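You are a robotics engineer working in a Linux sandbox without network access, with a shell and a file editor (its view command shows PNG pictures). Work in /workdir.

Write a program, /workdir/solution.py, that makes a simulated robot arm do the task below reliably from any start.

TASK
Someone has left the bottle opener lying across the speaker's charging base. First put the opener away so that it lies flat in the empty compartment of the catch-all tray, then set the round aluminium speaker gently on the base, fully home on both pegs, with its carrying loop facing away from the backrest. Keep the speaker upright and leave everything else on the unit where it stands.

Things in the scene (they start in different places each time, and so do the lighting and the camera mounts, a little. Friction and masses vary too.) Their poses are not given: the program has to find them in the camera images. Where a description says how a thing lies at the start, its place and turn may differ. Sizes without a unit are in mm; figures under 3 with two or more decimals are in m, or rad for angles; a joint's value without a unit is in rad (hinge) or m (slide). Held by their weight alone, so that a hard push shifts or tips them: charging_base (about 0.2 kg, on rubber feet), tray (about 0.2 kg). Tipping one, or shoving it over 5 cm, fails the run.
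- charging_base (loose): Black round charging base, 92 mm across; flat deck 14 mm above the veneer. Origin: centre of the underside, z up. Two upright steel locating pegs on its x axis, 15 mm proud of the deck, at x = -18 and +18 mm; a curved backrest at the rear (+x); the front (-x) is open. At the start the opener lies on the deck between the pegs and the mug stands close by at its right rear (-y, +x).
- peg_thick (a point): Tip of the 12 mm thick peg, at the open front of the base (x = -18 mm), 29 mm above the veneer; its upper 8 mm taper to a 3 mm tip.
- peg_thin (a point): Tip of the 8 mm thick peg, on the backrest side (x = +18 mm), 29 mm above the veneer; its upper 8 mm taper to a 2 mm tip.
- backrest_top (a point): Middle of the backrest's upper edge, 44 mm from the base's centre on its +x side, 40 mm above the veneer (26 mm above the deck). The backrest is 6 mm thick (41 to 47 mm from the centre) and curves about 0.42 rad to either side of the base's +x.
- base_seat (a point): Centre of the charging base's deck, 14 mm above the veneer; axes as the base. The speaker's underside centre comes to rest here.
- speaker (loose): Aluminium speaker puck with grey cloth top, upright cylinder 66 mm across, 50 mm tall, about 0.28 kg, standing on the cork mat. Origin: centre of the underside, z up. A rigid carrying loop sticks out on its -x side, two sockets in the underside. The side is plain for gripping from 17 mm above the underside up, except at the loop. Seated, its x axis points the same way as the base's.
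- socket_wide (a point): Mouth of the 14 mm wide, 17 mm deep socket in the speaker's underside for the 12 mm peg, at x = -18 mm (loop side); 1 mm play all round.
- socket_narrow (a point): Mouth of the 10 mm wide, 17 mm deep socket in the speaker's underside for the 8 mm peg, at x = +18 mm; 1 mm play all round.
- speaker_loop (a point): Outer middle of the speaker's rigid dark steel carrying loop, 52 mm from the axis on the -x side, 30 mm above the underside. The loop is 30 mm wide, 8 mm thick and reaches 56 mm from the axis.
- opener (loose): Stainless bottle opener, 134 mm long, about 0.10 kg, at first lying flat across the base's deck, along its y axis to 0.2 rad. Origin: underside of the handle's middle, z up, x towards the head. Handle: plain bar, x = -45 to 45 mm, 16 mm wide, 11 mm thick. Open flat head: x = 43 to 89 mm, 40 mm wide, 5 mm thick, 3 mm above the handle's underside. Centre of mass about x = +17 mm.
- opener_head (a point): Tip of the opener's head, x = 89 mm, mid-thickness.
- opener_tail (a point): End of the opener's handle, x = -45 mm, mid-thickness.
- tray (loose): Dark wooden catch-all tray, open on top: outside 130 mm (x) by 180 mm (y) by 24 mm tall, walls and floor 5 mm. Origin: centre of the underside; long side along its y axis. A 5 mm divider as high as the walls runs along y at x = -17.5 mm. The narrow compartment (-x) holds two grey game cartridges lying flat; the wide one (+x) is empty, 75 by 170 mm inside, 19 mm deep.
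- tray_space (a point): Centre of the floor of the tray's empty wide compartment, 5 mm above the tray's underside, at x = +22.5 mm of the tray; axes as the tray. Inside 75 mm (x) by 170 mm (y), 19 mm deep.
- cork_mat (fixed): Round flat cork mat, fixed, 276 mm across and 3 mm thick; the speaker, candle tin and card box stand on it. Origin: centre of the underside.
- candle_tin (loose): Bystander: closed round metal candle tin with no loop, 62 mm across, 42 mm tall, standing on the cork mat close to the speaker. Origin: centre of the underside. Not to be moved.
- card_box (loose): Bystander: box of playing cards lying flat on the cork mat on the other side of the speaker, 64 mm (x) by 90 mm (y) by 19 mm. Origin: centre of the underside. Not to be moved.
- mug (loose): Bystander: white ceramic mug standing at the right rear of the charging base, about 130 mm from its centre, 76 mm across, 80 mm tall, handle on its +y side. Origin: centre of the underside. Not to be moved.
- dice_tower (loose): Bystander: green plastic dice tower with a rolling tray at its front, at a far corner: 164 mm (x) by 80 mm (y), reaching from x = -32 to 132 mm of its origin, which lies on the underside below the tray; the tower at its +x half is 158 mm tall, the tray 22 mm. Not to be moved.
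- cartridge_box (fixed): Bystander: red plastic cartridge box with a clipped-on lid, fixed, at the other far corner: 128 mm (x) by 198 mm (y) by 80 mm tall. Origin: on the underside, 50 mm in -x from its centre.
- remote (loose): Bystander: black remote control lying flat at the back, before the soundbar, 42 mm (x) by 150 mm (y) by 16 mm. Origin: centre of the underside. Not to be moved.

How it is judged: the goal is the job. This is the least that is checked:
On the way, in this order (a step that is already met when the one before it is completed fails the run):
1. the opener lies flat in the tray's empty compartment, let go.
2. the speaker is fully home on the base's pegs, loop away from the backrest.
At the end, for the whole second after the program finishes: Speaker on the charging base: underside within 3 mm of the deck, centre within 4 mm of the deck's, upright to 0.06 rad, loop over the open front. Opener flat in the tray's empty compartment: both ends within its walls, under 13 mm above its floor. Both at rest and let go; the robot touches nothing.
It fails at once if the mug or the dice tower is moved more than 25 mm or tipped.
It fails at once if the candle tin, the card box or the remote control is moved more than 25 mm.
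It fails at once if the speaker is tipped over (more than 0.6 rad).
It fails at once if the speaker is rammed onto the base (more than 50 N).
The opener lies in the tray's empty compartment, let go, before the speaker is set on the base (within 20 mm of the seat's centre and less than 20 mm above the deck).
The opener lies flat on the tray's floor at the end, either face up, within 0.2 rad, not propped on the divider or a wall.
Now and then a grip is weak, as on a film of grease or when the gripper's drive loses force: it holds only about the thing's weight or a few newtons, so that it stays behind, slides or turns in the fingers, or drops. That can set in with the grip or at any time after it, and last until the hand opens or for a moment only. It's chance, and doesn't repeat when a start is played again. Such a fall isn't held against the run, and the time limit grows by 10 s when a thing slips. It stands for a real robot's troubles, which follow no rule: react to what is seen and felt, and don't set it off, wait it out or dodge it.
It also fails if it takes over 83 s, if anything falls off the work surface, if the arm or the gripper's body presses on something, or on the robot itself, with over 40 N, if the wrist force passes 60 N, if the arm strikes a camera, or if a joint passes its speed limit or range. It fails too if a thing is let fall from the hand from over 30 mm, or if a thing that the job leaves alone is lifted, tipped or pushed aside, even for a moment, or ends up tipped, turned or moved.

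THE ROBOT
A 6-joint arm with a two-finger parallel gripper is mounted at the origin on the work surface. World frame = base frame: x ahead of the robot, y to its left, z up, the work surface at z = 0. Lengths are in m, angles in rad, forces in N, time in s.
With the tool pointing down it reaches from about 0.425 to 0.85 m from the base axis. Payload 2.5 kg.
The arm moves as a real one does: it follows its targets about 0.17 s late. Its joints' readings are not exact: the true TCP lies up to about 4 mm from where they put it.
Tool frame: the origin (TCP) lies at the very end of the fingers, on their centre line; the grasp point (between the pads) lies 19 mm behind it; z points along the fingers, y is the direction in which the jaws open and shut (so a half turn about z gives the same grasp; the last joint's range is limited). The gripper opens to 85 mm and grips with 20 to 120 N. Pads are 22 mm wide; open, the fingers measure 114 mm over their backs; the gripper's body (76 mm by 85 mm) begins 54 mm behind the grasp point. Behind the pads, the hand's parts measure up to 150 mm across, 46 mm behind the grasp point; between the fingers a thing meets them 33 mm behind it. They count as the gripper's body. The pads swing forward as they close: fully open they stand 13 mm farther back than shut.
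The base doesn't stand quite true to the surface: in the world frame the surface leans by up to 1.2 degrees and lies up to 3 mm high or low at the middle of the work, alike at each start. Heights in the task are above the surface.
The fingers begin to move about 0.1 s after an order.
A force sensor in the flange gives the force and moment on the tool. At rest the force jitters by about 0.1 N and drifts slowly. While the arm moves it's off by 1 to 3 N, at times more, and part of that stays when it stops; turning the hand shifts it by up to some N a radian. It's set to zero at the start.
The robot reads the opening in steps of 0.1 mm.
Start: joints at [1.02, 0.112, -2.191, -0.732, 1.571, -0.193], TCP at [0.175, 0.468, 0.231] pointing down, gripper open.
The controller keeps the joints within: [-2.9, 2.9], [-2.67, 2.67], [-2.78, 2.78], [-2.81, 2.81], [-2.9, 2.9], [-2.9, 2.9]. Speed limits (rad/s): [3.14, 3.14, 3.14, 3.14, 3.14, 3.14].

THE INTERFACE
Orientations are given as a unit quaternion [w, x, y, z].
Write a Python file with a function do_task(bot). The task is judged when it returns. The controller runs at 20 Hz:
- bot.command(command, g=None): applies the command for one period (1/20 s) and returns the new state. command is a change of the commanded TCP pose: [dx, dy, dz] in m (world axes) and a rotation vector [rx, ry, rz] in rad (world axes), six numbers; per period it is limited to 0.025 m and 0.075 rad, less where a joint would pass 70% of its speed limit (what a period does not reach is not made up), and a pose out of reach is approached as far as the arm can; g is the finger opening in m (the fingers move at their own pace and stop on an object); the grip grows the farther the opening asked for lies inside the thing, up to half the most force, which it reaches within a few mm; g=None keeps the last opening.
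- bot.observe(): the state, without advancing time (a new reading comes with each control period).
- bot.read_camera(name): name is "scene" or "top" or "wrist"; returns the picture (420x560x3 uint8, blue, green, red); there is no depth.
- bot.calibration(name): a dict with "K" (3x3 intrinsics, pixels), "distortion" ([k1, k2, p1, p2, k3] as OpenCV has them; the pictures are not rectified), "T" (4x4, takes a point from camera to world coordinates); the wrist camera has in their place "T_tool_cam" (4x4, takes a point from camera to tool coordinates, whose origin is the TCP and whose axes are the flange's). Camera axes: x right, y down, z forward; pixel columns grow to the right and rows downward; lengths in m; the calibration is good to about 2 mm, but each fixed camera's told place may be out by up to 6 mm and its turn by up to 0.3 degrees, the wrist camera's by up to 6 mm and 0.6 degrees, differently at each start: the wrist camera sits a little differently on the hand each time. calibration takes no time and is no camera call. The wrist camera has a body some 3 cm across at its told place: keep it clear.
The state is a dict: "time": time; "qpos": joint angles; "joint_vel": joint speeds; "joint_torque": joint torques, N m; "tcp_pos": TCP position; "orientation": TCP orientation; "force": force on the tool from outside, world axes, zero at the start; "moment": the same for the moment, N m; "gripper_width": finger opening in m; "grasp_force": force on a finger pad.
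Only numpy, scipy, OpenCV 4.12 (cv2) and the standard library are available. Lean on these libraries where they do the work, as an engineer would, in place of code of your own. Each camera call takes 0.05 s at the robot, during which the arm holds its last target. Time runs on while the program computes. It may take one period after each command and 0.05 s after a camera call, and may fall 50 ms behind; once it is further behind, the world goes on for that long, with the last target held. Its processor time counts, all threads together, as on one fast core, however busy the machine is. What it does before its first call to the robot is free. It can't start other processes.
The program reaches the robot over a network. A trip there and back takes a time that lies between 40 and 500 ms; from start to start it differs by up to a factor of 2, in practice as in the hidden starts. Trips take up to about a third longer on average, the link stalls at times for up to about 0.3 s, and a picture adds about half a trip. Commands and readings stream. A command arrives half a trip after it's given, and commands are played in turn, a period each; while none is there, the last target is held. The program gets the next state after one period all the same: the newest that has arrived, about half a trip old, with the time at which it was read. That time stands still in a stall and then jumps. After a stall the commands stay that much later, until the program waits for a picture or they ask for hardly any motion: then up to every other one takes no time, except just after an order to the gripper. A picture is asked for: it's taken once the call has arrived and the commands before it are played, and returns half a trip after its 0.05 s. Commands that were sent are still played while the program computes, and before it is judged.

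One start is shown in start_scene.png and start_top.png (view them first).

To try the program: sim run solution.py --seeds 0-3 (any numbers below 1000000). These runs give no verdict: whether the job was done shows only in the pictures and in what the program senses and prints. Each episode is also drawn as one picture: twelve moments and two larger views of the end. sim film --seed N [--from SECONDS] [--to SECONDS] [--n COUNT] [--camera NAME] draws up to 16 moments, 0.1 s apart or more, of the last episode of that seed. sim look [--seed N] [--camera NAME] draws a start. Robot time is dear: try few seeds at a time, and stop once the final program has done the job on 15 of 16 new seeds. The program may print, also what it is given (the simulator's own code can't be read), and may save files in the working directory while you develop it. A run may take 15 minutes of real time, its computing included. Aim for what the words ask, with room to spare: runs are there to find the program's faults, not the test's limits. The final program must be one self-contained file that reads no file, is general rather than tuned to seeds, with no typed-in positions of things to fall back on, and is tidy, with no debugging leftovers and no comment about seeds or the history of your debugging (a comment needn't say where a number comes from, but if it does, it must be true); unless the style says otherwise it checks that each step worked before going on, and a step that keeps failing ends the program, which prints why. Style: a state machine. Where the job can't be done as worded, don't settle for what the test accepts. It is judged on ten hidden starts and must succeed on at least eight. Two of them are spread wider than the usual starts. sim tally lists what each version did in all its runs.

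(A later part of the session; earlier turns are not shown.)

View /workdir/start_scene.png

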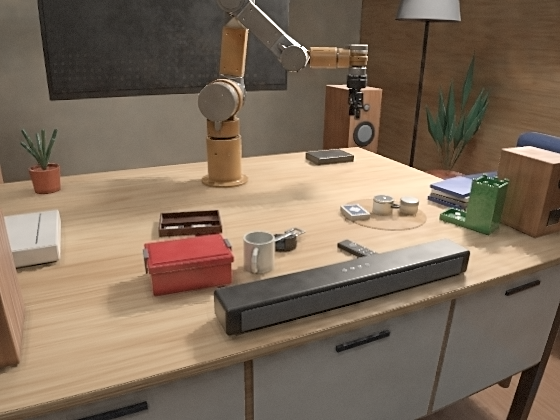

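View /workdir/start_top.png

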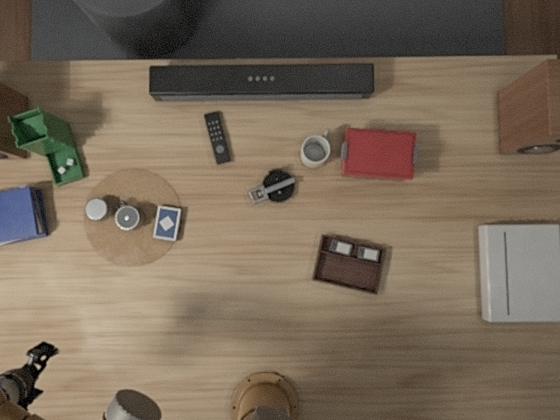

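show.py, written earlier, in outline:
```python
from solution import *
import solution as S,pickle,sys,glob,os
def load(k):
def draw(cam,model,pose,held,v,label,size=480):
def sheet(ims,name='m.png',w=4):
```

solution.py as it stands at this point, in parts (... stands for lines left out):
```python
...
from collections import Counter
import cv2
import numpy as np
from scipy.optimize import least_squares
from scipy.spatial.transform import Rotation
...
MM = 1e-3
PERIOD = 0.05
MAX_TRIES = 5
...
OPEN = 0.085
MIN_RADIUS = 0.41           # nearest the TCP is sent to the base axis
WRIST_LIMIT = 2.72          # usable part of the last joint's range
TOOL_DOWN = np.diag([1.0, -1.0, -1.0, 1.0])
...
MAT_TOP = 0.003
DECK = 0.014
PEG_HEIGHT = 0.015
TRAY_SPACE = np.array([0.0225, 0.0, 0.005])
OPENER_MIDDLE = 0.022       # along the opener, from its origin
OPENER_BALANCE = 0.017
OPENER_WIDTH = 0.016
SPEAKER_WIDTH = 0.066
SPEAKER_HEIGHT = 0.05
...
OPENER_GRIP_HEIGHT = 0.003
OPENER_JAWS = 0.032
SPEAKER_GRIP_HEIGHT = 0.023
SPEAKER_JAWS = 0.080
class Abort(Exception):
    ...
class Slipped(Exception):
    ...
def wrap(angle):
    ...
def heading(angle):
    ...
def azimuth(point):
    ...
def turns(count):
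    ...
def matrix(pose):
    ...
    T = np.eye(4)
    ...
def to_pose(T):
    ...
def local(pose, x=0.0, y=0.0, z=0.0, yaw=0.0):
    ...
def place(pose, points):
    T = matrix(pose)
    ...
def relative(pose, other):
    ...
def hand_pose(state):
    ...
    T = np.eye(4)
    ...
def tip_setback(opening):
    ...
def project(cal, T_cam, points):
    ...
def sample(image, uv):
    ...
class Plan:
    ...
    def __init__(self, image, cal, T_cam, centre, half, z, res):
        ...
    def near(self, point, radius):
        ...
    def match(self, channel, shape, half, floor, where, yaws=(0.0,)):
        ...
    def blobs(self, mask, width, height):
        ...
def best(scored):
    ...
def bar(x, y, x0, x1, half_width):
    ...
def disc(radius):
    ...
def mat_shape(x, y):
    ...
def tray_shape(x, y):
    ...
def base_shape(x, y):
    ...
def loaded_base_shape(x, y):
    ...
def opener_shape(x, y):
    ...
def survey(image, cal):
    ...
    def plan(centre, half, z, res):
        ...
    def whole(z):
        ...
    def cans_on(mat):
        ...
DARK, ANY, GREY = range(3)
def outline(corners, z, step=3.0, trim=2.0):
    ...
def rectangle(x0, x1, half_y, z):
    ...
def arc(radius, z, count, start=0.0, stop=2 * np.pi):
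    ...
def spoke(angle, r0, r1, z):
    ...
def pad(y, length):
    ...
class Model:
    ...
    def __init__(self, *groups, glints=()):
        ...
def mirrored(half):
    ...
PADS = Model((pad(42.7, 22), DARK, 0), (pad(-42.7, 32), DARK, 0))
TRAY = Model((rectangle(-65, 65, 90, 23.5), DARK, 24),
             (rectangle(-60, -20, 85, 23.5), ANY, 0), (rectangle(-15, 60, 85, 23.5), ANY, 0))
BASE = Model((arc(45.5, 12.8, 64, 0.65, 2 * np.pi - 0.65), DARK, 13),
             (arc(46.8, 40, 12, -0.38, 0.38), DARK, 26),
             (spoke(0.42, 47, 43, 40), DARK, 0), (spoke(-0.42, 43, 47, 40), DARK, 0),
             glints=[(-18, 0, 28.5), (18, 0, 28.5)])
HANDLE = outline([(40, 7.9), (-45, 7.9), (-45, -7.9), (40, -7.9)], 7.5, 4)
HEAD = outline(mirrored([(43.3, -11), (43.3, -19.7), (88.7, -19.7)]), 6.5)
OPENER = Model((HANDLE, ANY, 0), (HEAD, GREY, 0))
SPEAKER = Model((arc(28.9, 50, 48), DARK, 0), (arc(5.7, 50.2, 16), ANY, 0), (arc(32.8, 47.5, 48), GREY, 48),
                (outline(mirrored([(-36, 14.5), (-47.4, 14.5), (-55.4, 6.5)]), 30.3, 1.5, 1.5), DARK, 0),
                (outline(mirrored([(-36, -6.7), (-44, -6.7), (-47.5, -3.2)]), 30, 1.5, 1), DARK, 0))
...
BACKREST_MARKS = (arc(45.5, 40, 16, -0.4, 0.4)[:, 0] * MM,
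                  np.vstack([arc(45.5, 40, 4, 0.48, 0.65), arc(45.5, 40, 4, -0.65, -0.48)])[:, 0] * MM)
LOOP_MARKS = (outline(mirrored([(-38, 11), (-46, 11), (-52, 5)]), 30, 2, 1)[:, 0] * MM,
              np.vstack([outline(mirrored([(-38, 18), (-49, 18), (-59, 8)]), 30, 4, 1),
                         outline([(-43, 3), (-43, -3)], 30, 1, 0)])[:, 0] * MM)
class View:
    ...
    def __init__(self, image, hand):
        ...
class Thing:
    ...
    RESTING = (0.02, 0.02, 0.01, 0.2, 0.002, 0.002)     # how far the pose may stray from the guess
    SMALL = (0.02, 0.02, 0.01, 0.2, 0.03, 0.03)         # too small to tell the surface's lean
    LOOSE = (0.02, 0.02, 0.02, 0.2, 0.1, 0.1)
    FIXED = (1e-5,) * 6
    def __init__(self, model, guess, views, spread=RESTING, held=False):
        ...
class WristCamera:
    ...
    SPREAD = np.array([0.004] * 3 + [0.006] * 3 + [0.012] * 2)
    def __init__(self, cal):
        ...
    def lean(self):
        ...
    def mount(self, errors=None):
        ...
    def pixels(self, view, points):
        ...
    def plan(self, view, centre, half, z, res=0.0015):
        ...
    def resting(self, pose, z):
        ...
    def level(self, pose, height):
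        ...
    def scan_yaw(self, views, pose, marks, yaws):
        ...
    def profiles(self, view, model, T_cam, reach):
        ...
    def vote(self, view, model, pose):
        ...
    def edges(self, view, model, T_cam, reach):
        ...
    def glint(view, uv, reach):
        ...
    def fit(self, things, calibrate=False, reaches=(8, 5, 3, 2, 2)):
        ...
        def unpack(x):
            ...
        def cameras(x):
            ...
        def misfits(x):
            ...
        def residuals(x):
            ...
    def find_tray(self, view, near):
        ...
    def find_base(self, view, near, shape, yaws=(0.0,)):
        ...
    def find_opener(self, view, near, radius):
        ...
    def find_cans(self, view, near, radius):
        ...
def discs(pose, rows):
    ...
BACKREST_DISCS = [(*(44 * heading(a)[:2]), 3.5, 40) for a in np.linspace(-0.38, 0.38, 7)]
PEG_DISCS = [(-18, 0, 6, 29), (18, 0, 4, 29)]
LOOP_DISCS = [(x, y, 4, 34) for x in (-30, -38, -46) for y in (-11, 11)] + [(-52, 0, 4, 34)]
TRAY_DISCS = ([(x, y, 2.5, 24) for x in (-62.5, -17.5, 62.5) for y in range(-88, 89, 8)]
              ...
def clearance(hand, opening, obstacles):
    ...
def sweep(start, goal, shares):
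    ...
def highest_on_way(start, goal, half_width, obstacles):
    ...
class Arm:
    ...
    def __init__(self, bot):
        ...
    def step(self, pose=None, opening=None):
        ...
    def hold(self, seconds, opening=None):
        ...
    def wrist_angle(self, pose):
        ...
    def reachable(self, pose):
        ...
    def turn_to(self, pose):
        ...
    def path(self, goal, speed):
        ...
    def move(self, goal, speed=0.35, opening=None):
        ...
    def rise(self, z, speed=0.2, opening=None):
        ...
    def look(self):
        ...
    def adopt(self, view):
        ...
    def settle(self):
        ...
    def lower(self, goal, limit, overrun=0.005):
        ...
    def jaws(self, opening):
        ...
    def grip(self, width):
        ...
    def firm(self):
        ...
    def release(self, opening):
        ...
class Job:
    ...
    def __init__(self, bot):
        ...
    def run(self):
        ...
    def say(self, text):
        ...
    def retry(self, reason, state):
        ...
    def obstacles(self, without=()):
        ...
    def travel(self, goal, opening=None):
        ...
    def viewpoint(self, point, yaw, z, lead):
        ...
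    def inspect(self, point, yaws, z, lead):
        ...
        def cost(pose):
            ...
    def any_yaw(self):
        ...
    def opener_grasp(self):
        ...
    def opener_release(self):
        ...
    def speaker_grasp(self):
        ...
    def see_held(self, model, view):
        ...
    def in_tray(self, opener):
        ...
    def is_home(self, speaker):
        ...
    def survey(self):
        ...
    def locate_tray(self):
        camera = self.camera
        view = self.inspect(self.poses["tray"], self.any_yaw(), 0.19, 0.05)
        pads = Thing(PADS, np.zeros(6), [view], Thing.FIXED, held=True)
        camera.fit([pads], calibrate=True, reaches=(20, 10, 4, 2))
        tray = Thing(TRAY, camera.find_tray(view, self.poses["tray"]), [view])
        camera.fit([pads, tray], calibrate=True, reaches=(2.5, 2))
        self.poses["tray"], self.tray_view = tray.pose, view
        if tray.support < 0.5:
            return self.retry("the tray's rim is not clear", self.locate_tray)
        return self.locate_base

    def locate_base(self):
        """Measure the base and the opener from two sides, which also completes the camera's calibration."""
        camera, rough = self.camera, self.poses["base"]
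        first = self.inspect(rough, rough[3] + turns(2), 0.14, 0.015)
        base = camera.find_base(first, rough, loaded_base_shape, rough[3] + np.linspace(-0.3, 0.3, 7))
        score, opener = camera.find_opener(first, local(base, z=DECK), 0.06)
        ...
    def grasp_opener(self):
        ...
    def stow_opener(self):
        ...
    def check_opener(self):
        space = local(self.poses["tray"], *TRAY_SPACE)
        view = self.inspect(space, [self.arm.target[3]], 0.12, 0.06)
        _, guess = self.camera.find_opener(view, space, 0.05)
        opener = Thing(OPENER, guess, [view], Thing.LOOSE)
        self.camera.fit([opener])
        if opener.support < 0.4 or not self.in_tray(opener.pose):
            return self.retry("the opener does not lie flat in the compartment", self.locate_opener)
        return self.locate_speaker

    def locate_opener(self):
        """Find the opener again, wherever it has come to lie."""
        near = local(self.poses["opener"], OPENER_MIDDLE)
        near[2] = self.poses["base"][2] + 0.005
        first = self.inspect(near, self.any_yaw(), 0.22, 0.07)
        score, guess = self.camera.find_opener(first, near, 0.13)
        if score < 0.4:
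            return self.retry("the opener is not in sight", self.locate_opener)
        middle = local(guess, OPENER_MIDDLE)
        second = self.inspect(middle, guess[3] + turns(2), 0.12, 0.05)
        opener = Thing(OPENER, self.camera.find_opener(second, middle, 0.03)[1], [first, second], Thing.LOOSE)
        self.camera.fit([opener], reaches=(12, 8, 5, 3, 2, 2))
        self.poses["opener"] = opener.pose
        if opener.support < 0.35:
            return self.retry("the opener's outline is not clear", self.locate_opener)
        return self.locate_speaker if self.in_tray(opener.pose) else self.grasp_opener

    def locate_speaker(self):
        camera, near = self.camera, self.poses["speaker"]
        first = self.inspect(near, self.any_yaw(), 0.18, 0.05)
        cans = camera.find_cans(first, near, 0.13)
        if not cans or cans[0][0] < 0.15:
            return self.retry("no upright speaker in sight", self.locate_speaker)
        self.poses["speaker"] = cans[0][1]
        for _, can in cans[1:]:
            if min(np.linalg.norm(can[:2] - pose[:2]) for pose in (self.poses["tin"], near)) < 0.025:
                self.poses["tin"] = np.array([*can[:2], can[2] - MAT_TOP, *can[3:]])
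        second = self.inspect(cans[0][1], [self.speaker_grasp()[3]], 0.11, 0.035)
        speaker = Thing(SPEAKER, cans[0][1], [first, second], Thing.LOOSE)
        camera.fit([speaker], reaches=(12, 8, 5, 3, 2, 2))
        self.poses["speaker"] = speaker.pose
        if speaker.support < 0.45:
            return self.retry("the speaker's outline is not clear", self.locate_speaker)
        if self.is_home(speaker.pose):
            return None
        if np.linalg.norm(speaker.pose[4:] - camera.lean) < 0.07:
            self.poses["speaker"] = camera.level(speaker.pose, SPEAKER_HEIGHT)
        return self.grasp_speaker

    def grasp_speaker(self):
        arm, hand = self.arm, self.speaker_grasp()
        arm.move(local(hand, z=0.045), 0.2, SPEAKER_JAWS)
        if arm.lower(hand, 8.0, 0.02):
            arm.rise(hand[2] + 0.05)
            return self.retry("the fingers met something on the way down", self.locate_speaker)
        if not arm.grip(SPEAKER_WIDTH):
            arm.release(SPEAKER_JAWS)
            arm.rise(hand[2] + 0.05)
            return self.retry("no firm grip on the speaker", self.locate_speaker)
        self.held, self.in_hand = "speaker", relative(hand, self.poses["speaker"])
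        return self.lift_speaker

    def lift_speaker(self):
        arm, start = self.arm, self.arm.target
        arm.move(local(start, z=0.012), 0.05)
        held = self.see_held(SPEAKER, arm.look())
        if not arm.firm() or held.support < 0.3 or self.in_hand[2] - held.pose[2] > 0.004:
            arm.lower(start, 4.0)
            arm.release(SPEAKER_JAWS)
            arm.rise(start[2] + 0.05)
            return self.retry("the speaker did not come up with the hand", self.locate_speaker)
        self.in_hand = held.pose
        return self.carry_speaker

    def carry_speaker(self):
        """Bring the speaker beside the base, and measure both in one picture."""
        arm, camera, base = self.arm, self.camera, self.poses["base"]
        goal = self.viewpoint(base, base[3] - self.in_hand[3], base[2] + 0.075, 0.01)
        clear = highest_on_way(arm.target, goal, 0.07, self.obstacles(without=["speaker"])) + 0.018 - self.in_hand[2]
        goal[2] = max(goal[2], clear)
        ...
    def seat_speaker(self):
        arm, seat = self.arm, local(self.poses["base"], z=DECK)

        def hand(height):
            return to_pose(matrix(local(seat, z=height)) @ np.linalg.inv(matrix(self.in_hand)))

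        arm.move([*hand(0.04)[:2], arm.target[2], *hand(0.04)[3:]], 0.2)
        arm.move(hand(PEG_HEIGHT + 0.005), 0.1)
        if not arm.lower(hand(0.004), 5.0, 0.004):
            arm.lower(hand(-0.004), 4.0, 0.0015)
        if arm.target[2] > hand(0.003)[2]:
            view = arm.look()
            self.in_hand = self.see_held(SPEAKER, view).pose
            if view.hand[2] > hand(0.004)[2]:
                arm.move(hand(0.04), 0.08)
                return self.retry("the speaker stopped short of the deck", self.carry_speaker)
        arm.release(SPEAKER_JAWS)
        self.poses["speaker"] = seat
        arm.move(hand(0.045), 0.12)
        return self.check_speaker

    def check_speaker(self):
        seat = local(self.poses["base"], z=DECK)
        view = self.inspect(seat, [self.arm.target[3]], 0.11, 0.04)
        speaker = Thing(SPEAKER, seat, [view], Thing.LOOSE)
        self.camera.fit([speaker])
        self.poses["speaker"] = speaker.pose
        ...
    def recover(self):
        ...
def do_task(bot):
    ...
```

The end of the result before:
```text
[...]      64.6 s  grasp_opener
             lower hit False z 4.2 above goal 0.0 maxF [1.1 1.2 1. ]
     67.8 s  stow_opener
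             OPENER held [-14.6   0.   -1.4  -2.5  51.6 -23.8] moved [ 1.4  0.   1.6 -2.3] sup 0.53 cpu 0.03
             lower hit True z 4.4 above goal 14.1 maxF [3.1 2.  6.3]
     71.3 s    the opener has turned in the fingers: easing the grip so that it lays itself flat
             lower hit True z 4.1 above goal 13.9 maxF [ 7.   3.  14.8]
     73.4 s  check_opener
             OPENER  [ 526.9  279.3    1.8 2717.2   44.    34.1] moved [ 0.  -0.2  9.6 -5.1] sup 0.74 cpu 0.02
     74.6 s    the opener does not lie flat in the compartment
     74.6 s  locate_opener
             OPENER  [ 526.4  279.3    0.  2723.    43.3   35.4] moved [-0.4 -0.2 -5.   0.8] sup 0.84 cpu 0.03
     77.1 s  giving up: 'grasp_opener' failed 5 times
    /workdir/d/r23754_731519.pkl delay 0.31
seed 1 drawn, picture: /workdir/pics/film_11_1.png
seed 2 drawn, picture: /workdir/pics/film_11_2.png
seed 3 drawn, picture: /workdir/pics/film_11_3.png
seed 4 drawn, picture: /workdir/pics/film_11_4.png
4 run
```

```bash
cd /workdir; ls -t d/r*; cat > t8.py <<'E'
from show import *
ims=[]
for k,sel in(('d/r23754_731519.pkl',[('TRAY',0),('TRAY',1)]),('d/r23743_195518.pkl',[('SPEAKER',1),('SPEAKER',2),('SPEAKER',3),('BASE',1),('BASE',2)]),('d/r23728_7516.pkl',[('SPEAKER',2)])):
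    R=load(k); cam=WristCamera(R['cal']['wrist'])
    for n,i in sel:
        f=[f for f in R['fits'] if f[1]==n][i]; cam.errors=f[9]
        for v in f[7]: ims.append(draw(cam,getattr(S,n),f[4],f[5],View(*v),f[0],640))
sheet(ims,w=3)
E
python3 t8.py
```

View /workdir/m.png

```text
d/r23754_731519.pkl
d/r23743_195518.pkl
d/r23738_936517.pkl
d/r23728_7516.pkl
d/r23586_19394.pkl
d/r23465_333200.pkl
d/r23375_62775.pkl
```

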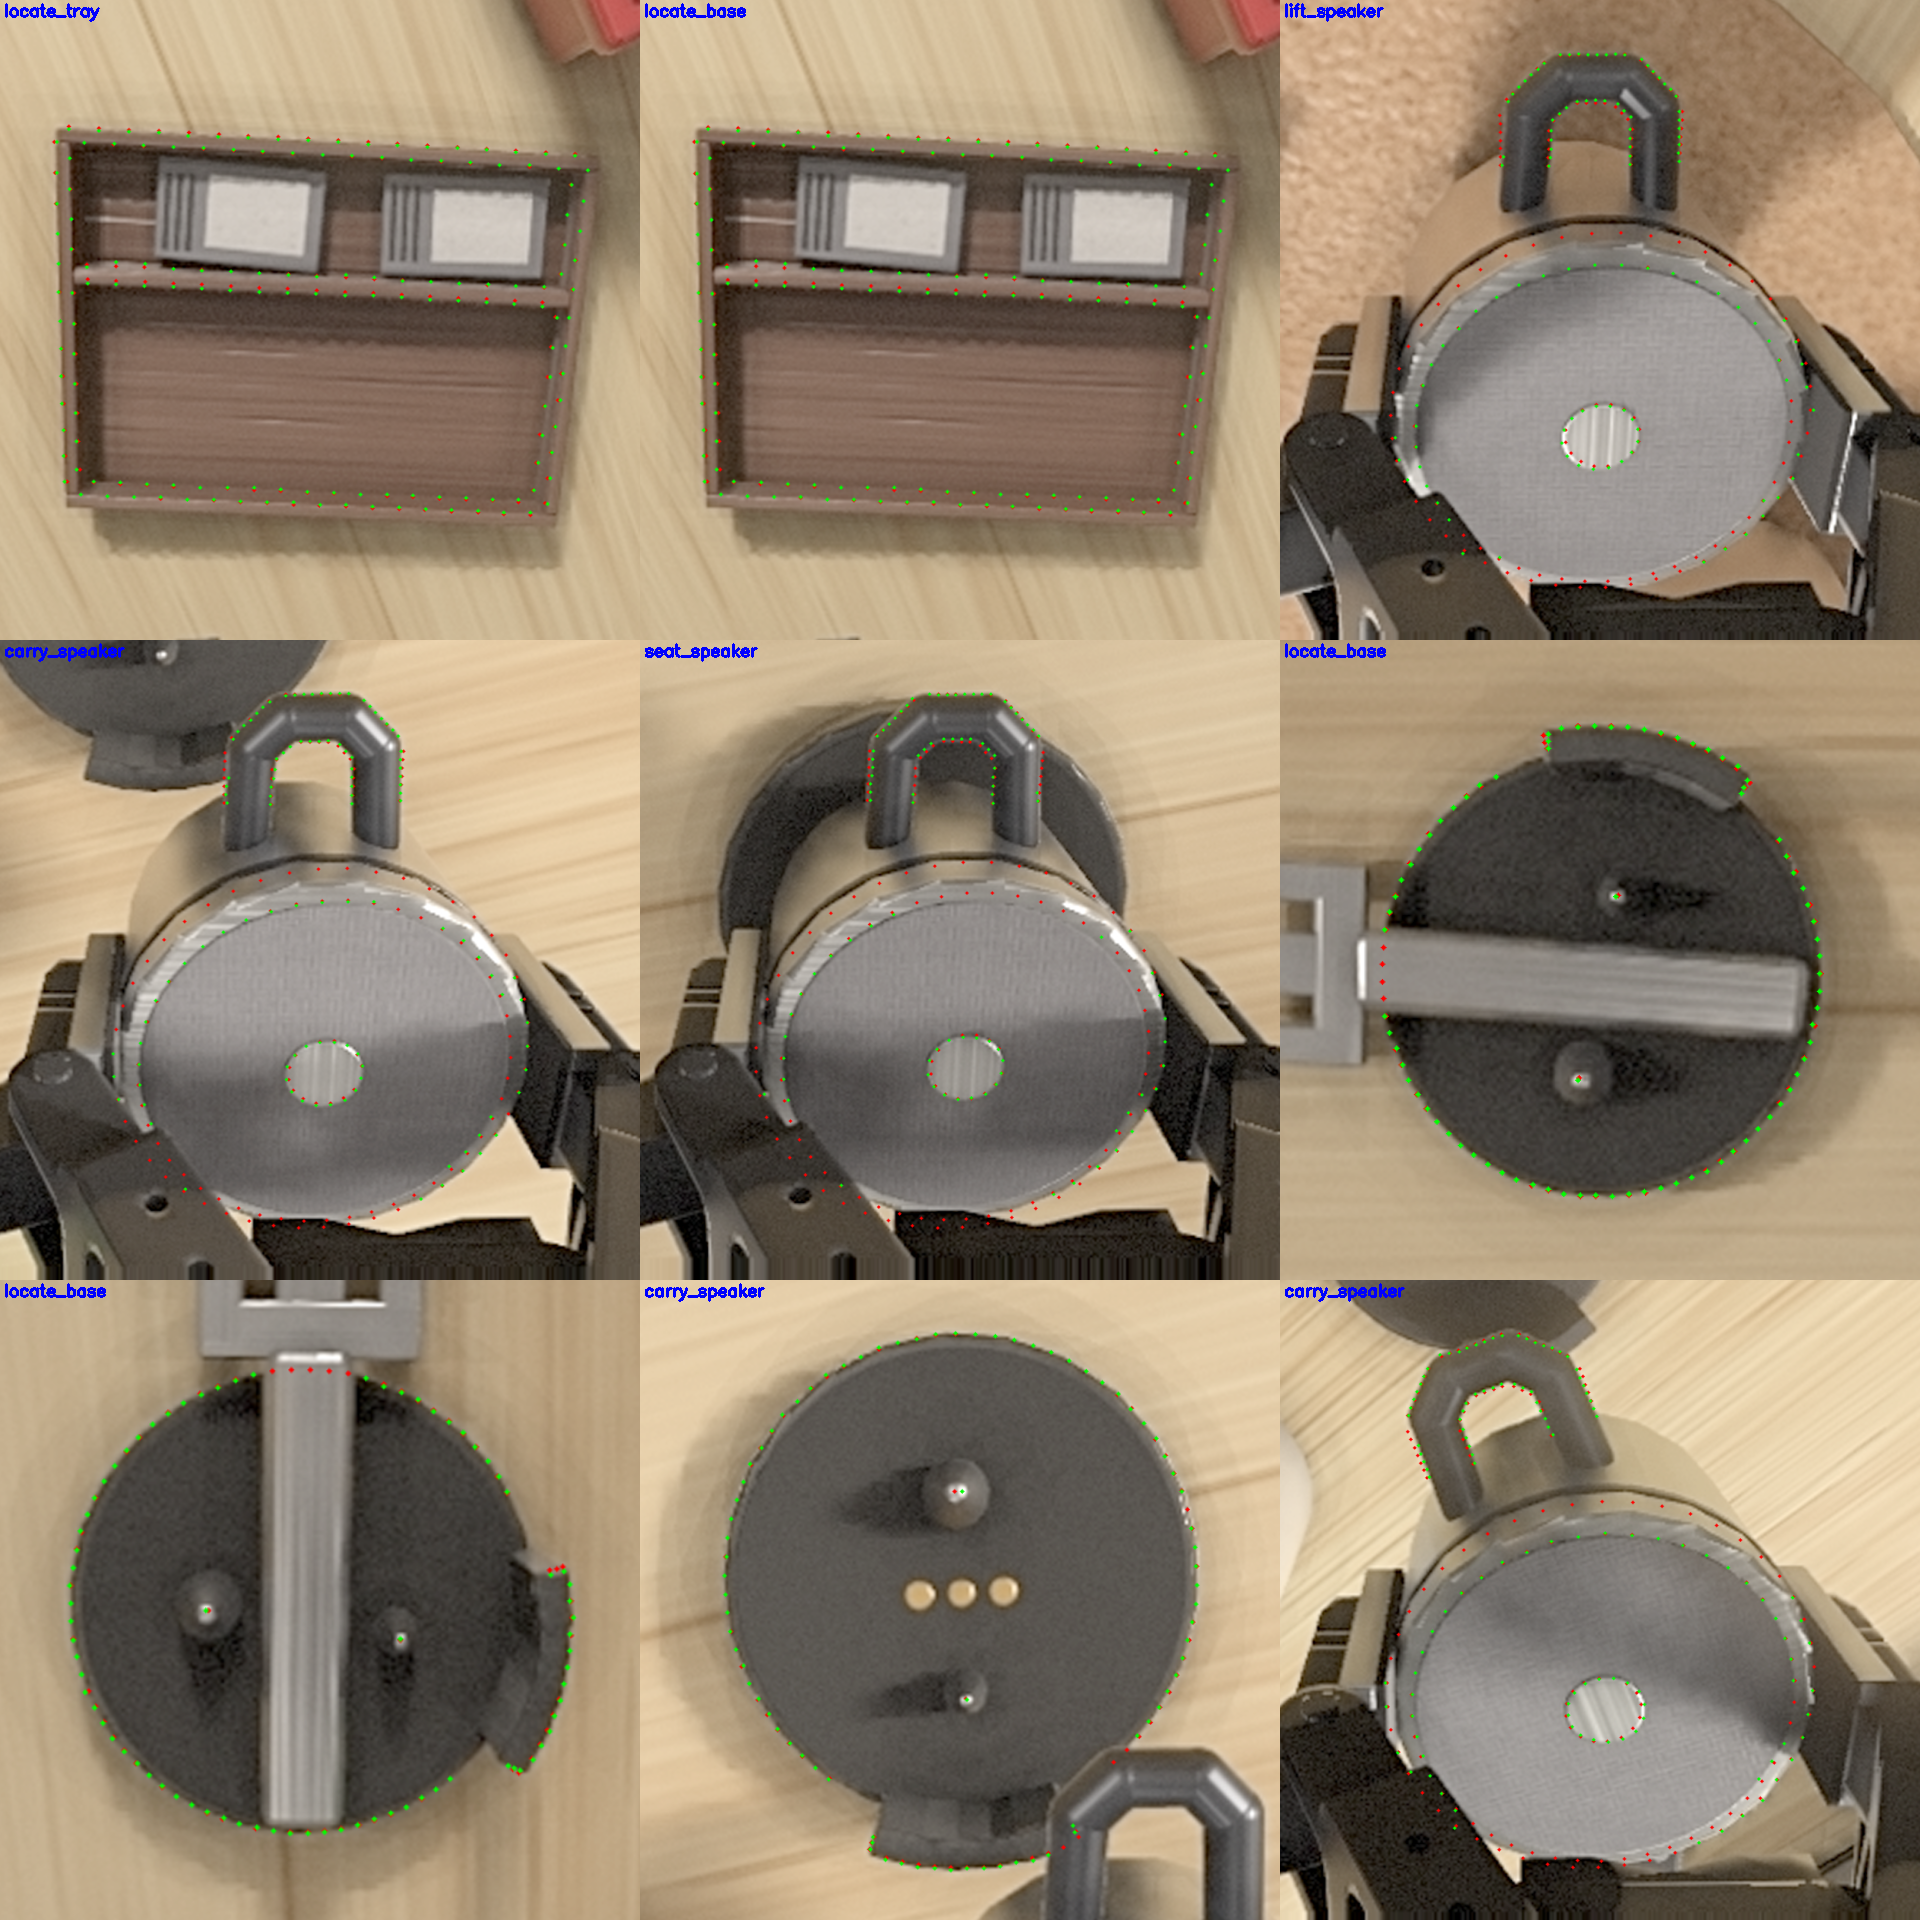

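```bash
cd /workdir; cat > gold.py <<'E'
from show import *
np.set_printoptions(precision=2)
runs={'d/r23586_19394.pkl':(13.6,29.6),'d/r23728_7516.pkl':(12.8,29.6),'d/r23743_195518.pkl':(15.4,32.4),'d/r23738_936517.pkl':(14.8,29.6),'d/r23754_731519.pkl':(15.6,None)}
groups={'PADS':[8,10,8,10],'TRAY':[len(rectangle(-65,65,90,0)),len(rectangle(-60,-20,85,0))+len(rectangle(-15,60,85,0))],'BASE':[64,12,8],'SPEAKER':[48,16,48,None,None]}
no=len(outline(mirrored([(-36, 14.5), (-47.4, 14.5), (-55.4, 6.5)]), 30.3, 1.5, 1.5)); groups['SPEAKER'][3:]=[no,len(SPEAKER.points)-112-no]
gid={n:np.repeat(np.arange(len(g)),g) for n,g in groups.items()}
gid['PADS']%=2
keys=[('PADS',0),('PADS',1),('TRAY',0),('TRAY',1),('BASE',0),('BASE',1),('BASE',2),('BASE',9)]+[('SPEAKER',i) for i in range(5)]
D=[]
for k,touch in runs.items():
    R=load(k); cam=WristCamera(R['cal']['wrist']); F=R['fits']; items=[]
    def add(role,f):
        cam.errors=f[9]; m=getattr(S,f[1]); obs=[]
        for v in f[7]:
            v=View(*v); H=np.eye(4) if f[5] else matrix(v.hand)
            e=cam.edges(v,m,np.linalg.inv(matrix(f[4]))@H@cam.mount(),2.5)
            d=np.linalg.norm(e[0][:,None]-m.points[None],axis=2); i=d.argmin(1); g=np.where(d.min(1)<1e-6,gid[f[1]][i],9)
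            K=np.array([keys.index((f[1],int(x))) for x in g])
            obs.append((H,e,m.normals[i]*(g!=9)[:,None],K,g==9))
        items.append((role,f[1],f[4],obs))
    get=lambda n,t:[f for f in F if f[1]==n and f[0]==t]
    add('pads',get('PADS','locate_base')[-1]); add('base',get('BASE','locate_base')[-1]); err=cam.errors.copy()
    if touch[1]:
        add('tray',get('TRAY','locate_base')[-1]); add('spk',get('SPEAKER','locate_speaker')[0]); add('held',get('SPEAKER','lift_speaker')[0]); add('base2',get('BASE','carry_speaker')[0])
        if get('SPEAKER','check_speaker'): add('final',get('SPEAKER','check_speaker')[0])
    D.append((cam,err,items,touch,[l for l in R['log'] if l[0]=='grasp_speaker'][-1][3] if touch[1] else None))
NS=3*len(keys); sizes=[8+6*len(d[2]) for d in D]; off=NS+4+np.r_[0,np.cumsum(sizes)]
def res(x,verbose=False):
    sh=x[:NS].reshape(-1,3); lean=x[NS:NS+2]*.01; out=[sh[:,0]/1,sh[:,1]/1,sh[:,2]/.5,[x[NS+2]/.5,x[NS+3]/.5]]
    for (cam,err,items,touch,gs),o in zip(D,off):
        e_=err.copy(); e_[:6]+=x[o:o+6]*cam.SPREAD[:6]; M=cam.mount(e_); out.append(e_[:6]/cam.SPREAD[:6]); gl=x[o+6:o+8]; out.append(gl/.4); P_={}
        cal=dict(cam.cal); cal['K']=cal['K'].copy(); cal['K'][[0,1],[0,1]]*=1+x[NS+2]*.01
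        for j,(role,n,p0,obs) in enumerate(items):
            d=x[o+8+6*j:o+14+6*j]; p=p0+d*[.001,.001,.001,.01,.01,.01]; P_[role]=p
            if role=='pads': out.append(d*100)
            elif role=='held': out.append(p[4:]/.005); out.append([p[1]/.0004])
            else: out.append((p[4:]-lean)/.002)
            inv=np.linalg.inv(matrix(p))
            for H,e,N,K,isg in obs:
                P=e[0]+1e-3*(sh[K,:1]*N+sh[K,1:2]*[0,0,1])
                if n=='PADS': P=P+1e-3*sh[0,2]*np.sign(P[:,1:2])*[0,1,0]
                elif n=='SPEAKER': P=P+1e-3*sh[-1,2]*(K>=len(keys)-2)[:,None]*[1,0,0]
                P=P+isg[:,None]*(inv[:3,:3]@[*gl,0])*1e-3
                r=((project(cal,inv@H@M,P)-e[1])*e[2]).sum(1); out.append(e[3]*np.sign(r)*.5*np.sqrt(np.log1p((r/.5)**2))/1.0)
        c=[(P_['base'][2]*1e3+14-(touch[0]+1.4))/.4]
        if touch[1]:
            c+=[(P_['base2'][2]-P_['base'][2])*1e3/.3,(P_['base2'][2]*1e3+14-P_['held'][2]*1e3-touch[1])/.4,(P_['spk'][2]-P_['held'][2]-gs['tcp_pos'][2])*1e3/.4]
            if 'final' in P_: c+=[(P_['final'][2]-P_['base2'][2]-.014)*1e3/.3]
        out.append(c)
        if verbose:
            print('mount',e_[:6]*1e3,'was',err[:6]*1e3,'gl',gl,'c',np.array(c))
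            for r_,p in P_.items(): print('    ',r_,p*1e3)
    return np.concatenate(out)
s=least_squares(res,np.zeros(off[-1]),max_nfev=12)
for k,v in zip(keys,s.x[:NS].reshape(-1,3)): print(k,v)
print('lean',s.x[NS:NS+2]*10,'focal%',s.x[NS+2]); res(s.x,True)
E
time OMP_NUM_THREADS=2 python3 gold.py
```

```text
('PADS', 0) [-0.27  0.27 -0.43]
('PADS', 1) [-0.93 -0.01  0.  ]
('TRAY', 0) [-0.24  0.12 -0.  ]
('TRAY', 1) [ 0.28 -0.12  0.  ]
('BASE', 0) [-0.37 -1.14 -0.  ]
('BASE', 1) [-0.31 -0.29 -0.  ]
('BASE', 2) [-0.41 -0.75  0.  ]
('BASE', 9) [-0.   -1.14 -0.  ]
('SPEAKER', 0) [-0.09  0.47  0.  ]
('SPEAKER', 1) [0.03 0.93 0.  ]
('SPEAKER', 2) [-0.65  1.22  0.  ]
('SPEAKER', 3) [-0.45  0.25 -0.  ]
('SPEAKER', 4) [ 0.21  0.37 -0.36]
lean [-15.77  26.53] focal% -0.4810705141340935
mount [ 2.11  2.5  -2.56 -7.26 -1.8  -4.58] was [  1.86   3.47  -1.09 -11.12  -5.37  -2.4 ] gl [-0.05  0.51] c [-0.12  0.2   0.65 -0.58  0.55]
     pads [ 0. -0.  0. -0. -0. -0.]
     base [544.6  -72.67   0.95 371.4  -15.92  26.44]
     tray [ 434.83  230.82   -0.75 5689.04  -15.67   26.17]
     spk [ 446.85 -251.82    5.45 1623.54  -15.64   26.39]
     held [   1.1    -0.05  -14.85 3149.22   -1.76    4.47]
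     base2 [543.29 -75.24   1.01 368.9  -16.06  26.57]
     final [544.55 -74.93  15.18 354.66 -15.78  26.51]
mount [ 1.19 -3.36 -1.66 -4.23 -1.3   0.01] was [ 1.51 -3.57 -0.12 -3.38 -1.92 -3.48] gl [0.56 0.07] c [ 0.54  0.55  0.42 -0.65  0.43]
     pads [ 0. -0. -0.  0.  0. -0.]
     base [ 566.17  -24.89    0.42 -303.55  -15.81   26.83]
     tray [ 479.81  339.49   -2.02 4871.89  -15.71   26.49]
     spk [ 365.3  -382.78    7.62 1447.07  -15.33   26.39]
     held [    1.27     0.11   -15.19 -2773.06    -2.96    -0.76]
     base2 [ 566.72  -25.19    0.58 -316.99  -15.79   26.57]
     final [ 567.07  -25.03   14.71 -353.8   -15.87   26.44]
mount [ 3.75  0.45 -0.24  5.4   0.97  3.42] was [ 3.76  0.89  1.29  3.54 -1.54  3.07] gl [0.06 0.44] c [ 0.01  0.22 -0.22  0.36]
     pads [-0.  0. -0. -0. -0. -0.]
     base [ 503.74 -295.35    2.8  -204.82  -15.7    26.74]
     tray [ 430.49  272.69   -1.44 1706.79  -15.58   26.64]
     spk [ 480.8    11.28    3.93 2035.36  -15.67   26.5 ]
     held [   1.17   -0.09  -15.44 3161.37   -2.37    1.35]
     base2 [ 504.16 -296.38    2.87 -206.05  -15.98   26.57]
mount [-1.12  0.36 -3.18 -2.96 -0.06 -3.07] was [-1.62  1.05 -1.53 -5.18 -5.35 -1.33] gl [0.05 0.58] c [-0.7   0.3   0.04 -0.4   0.67]
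     pads [ 0. -0.  0.  0. -0.  0.]
     base [466.35  43.39   1.92  80.02 -15.88  26.35]
     tray [346.21 362.63   0.09 109.31 -15.66  26.47]
     spk [ 408.98 -343.42    7.06   -4.66  -15.78   27.03]
     held [   0.44   -0.06  -13.61 2787.23   -2.23   -1.34]
     base2 [468.03  42.26   2.01  21.52 -16.07  26.32]
     final [467.27  41.72  16.21  35.99 -15.7   26.41]
mount [-2.36 -0.19  4.37 -0.04 -3.91 -4.55] was [-2.28  0.14  5.9  -1.86 -5.78 -6.29] gl [-0.04  0.32] c [0.25]
     pads [ 0.  0. -0.  0.  0.  0.]
     base [ 507.66 -352.24    3.1  -410.98  -15.83   26.73]

real	0m10.965s
user	0m14.869s
sys	0m0.156s
```

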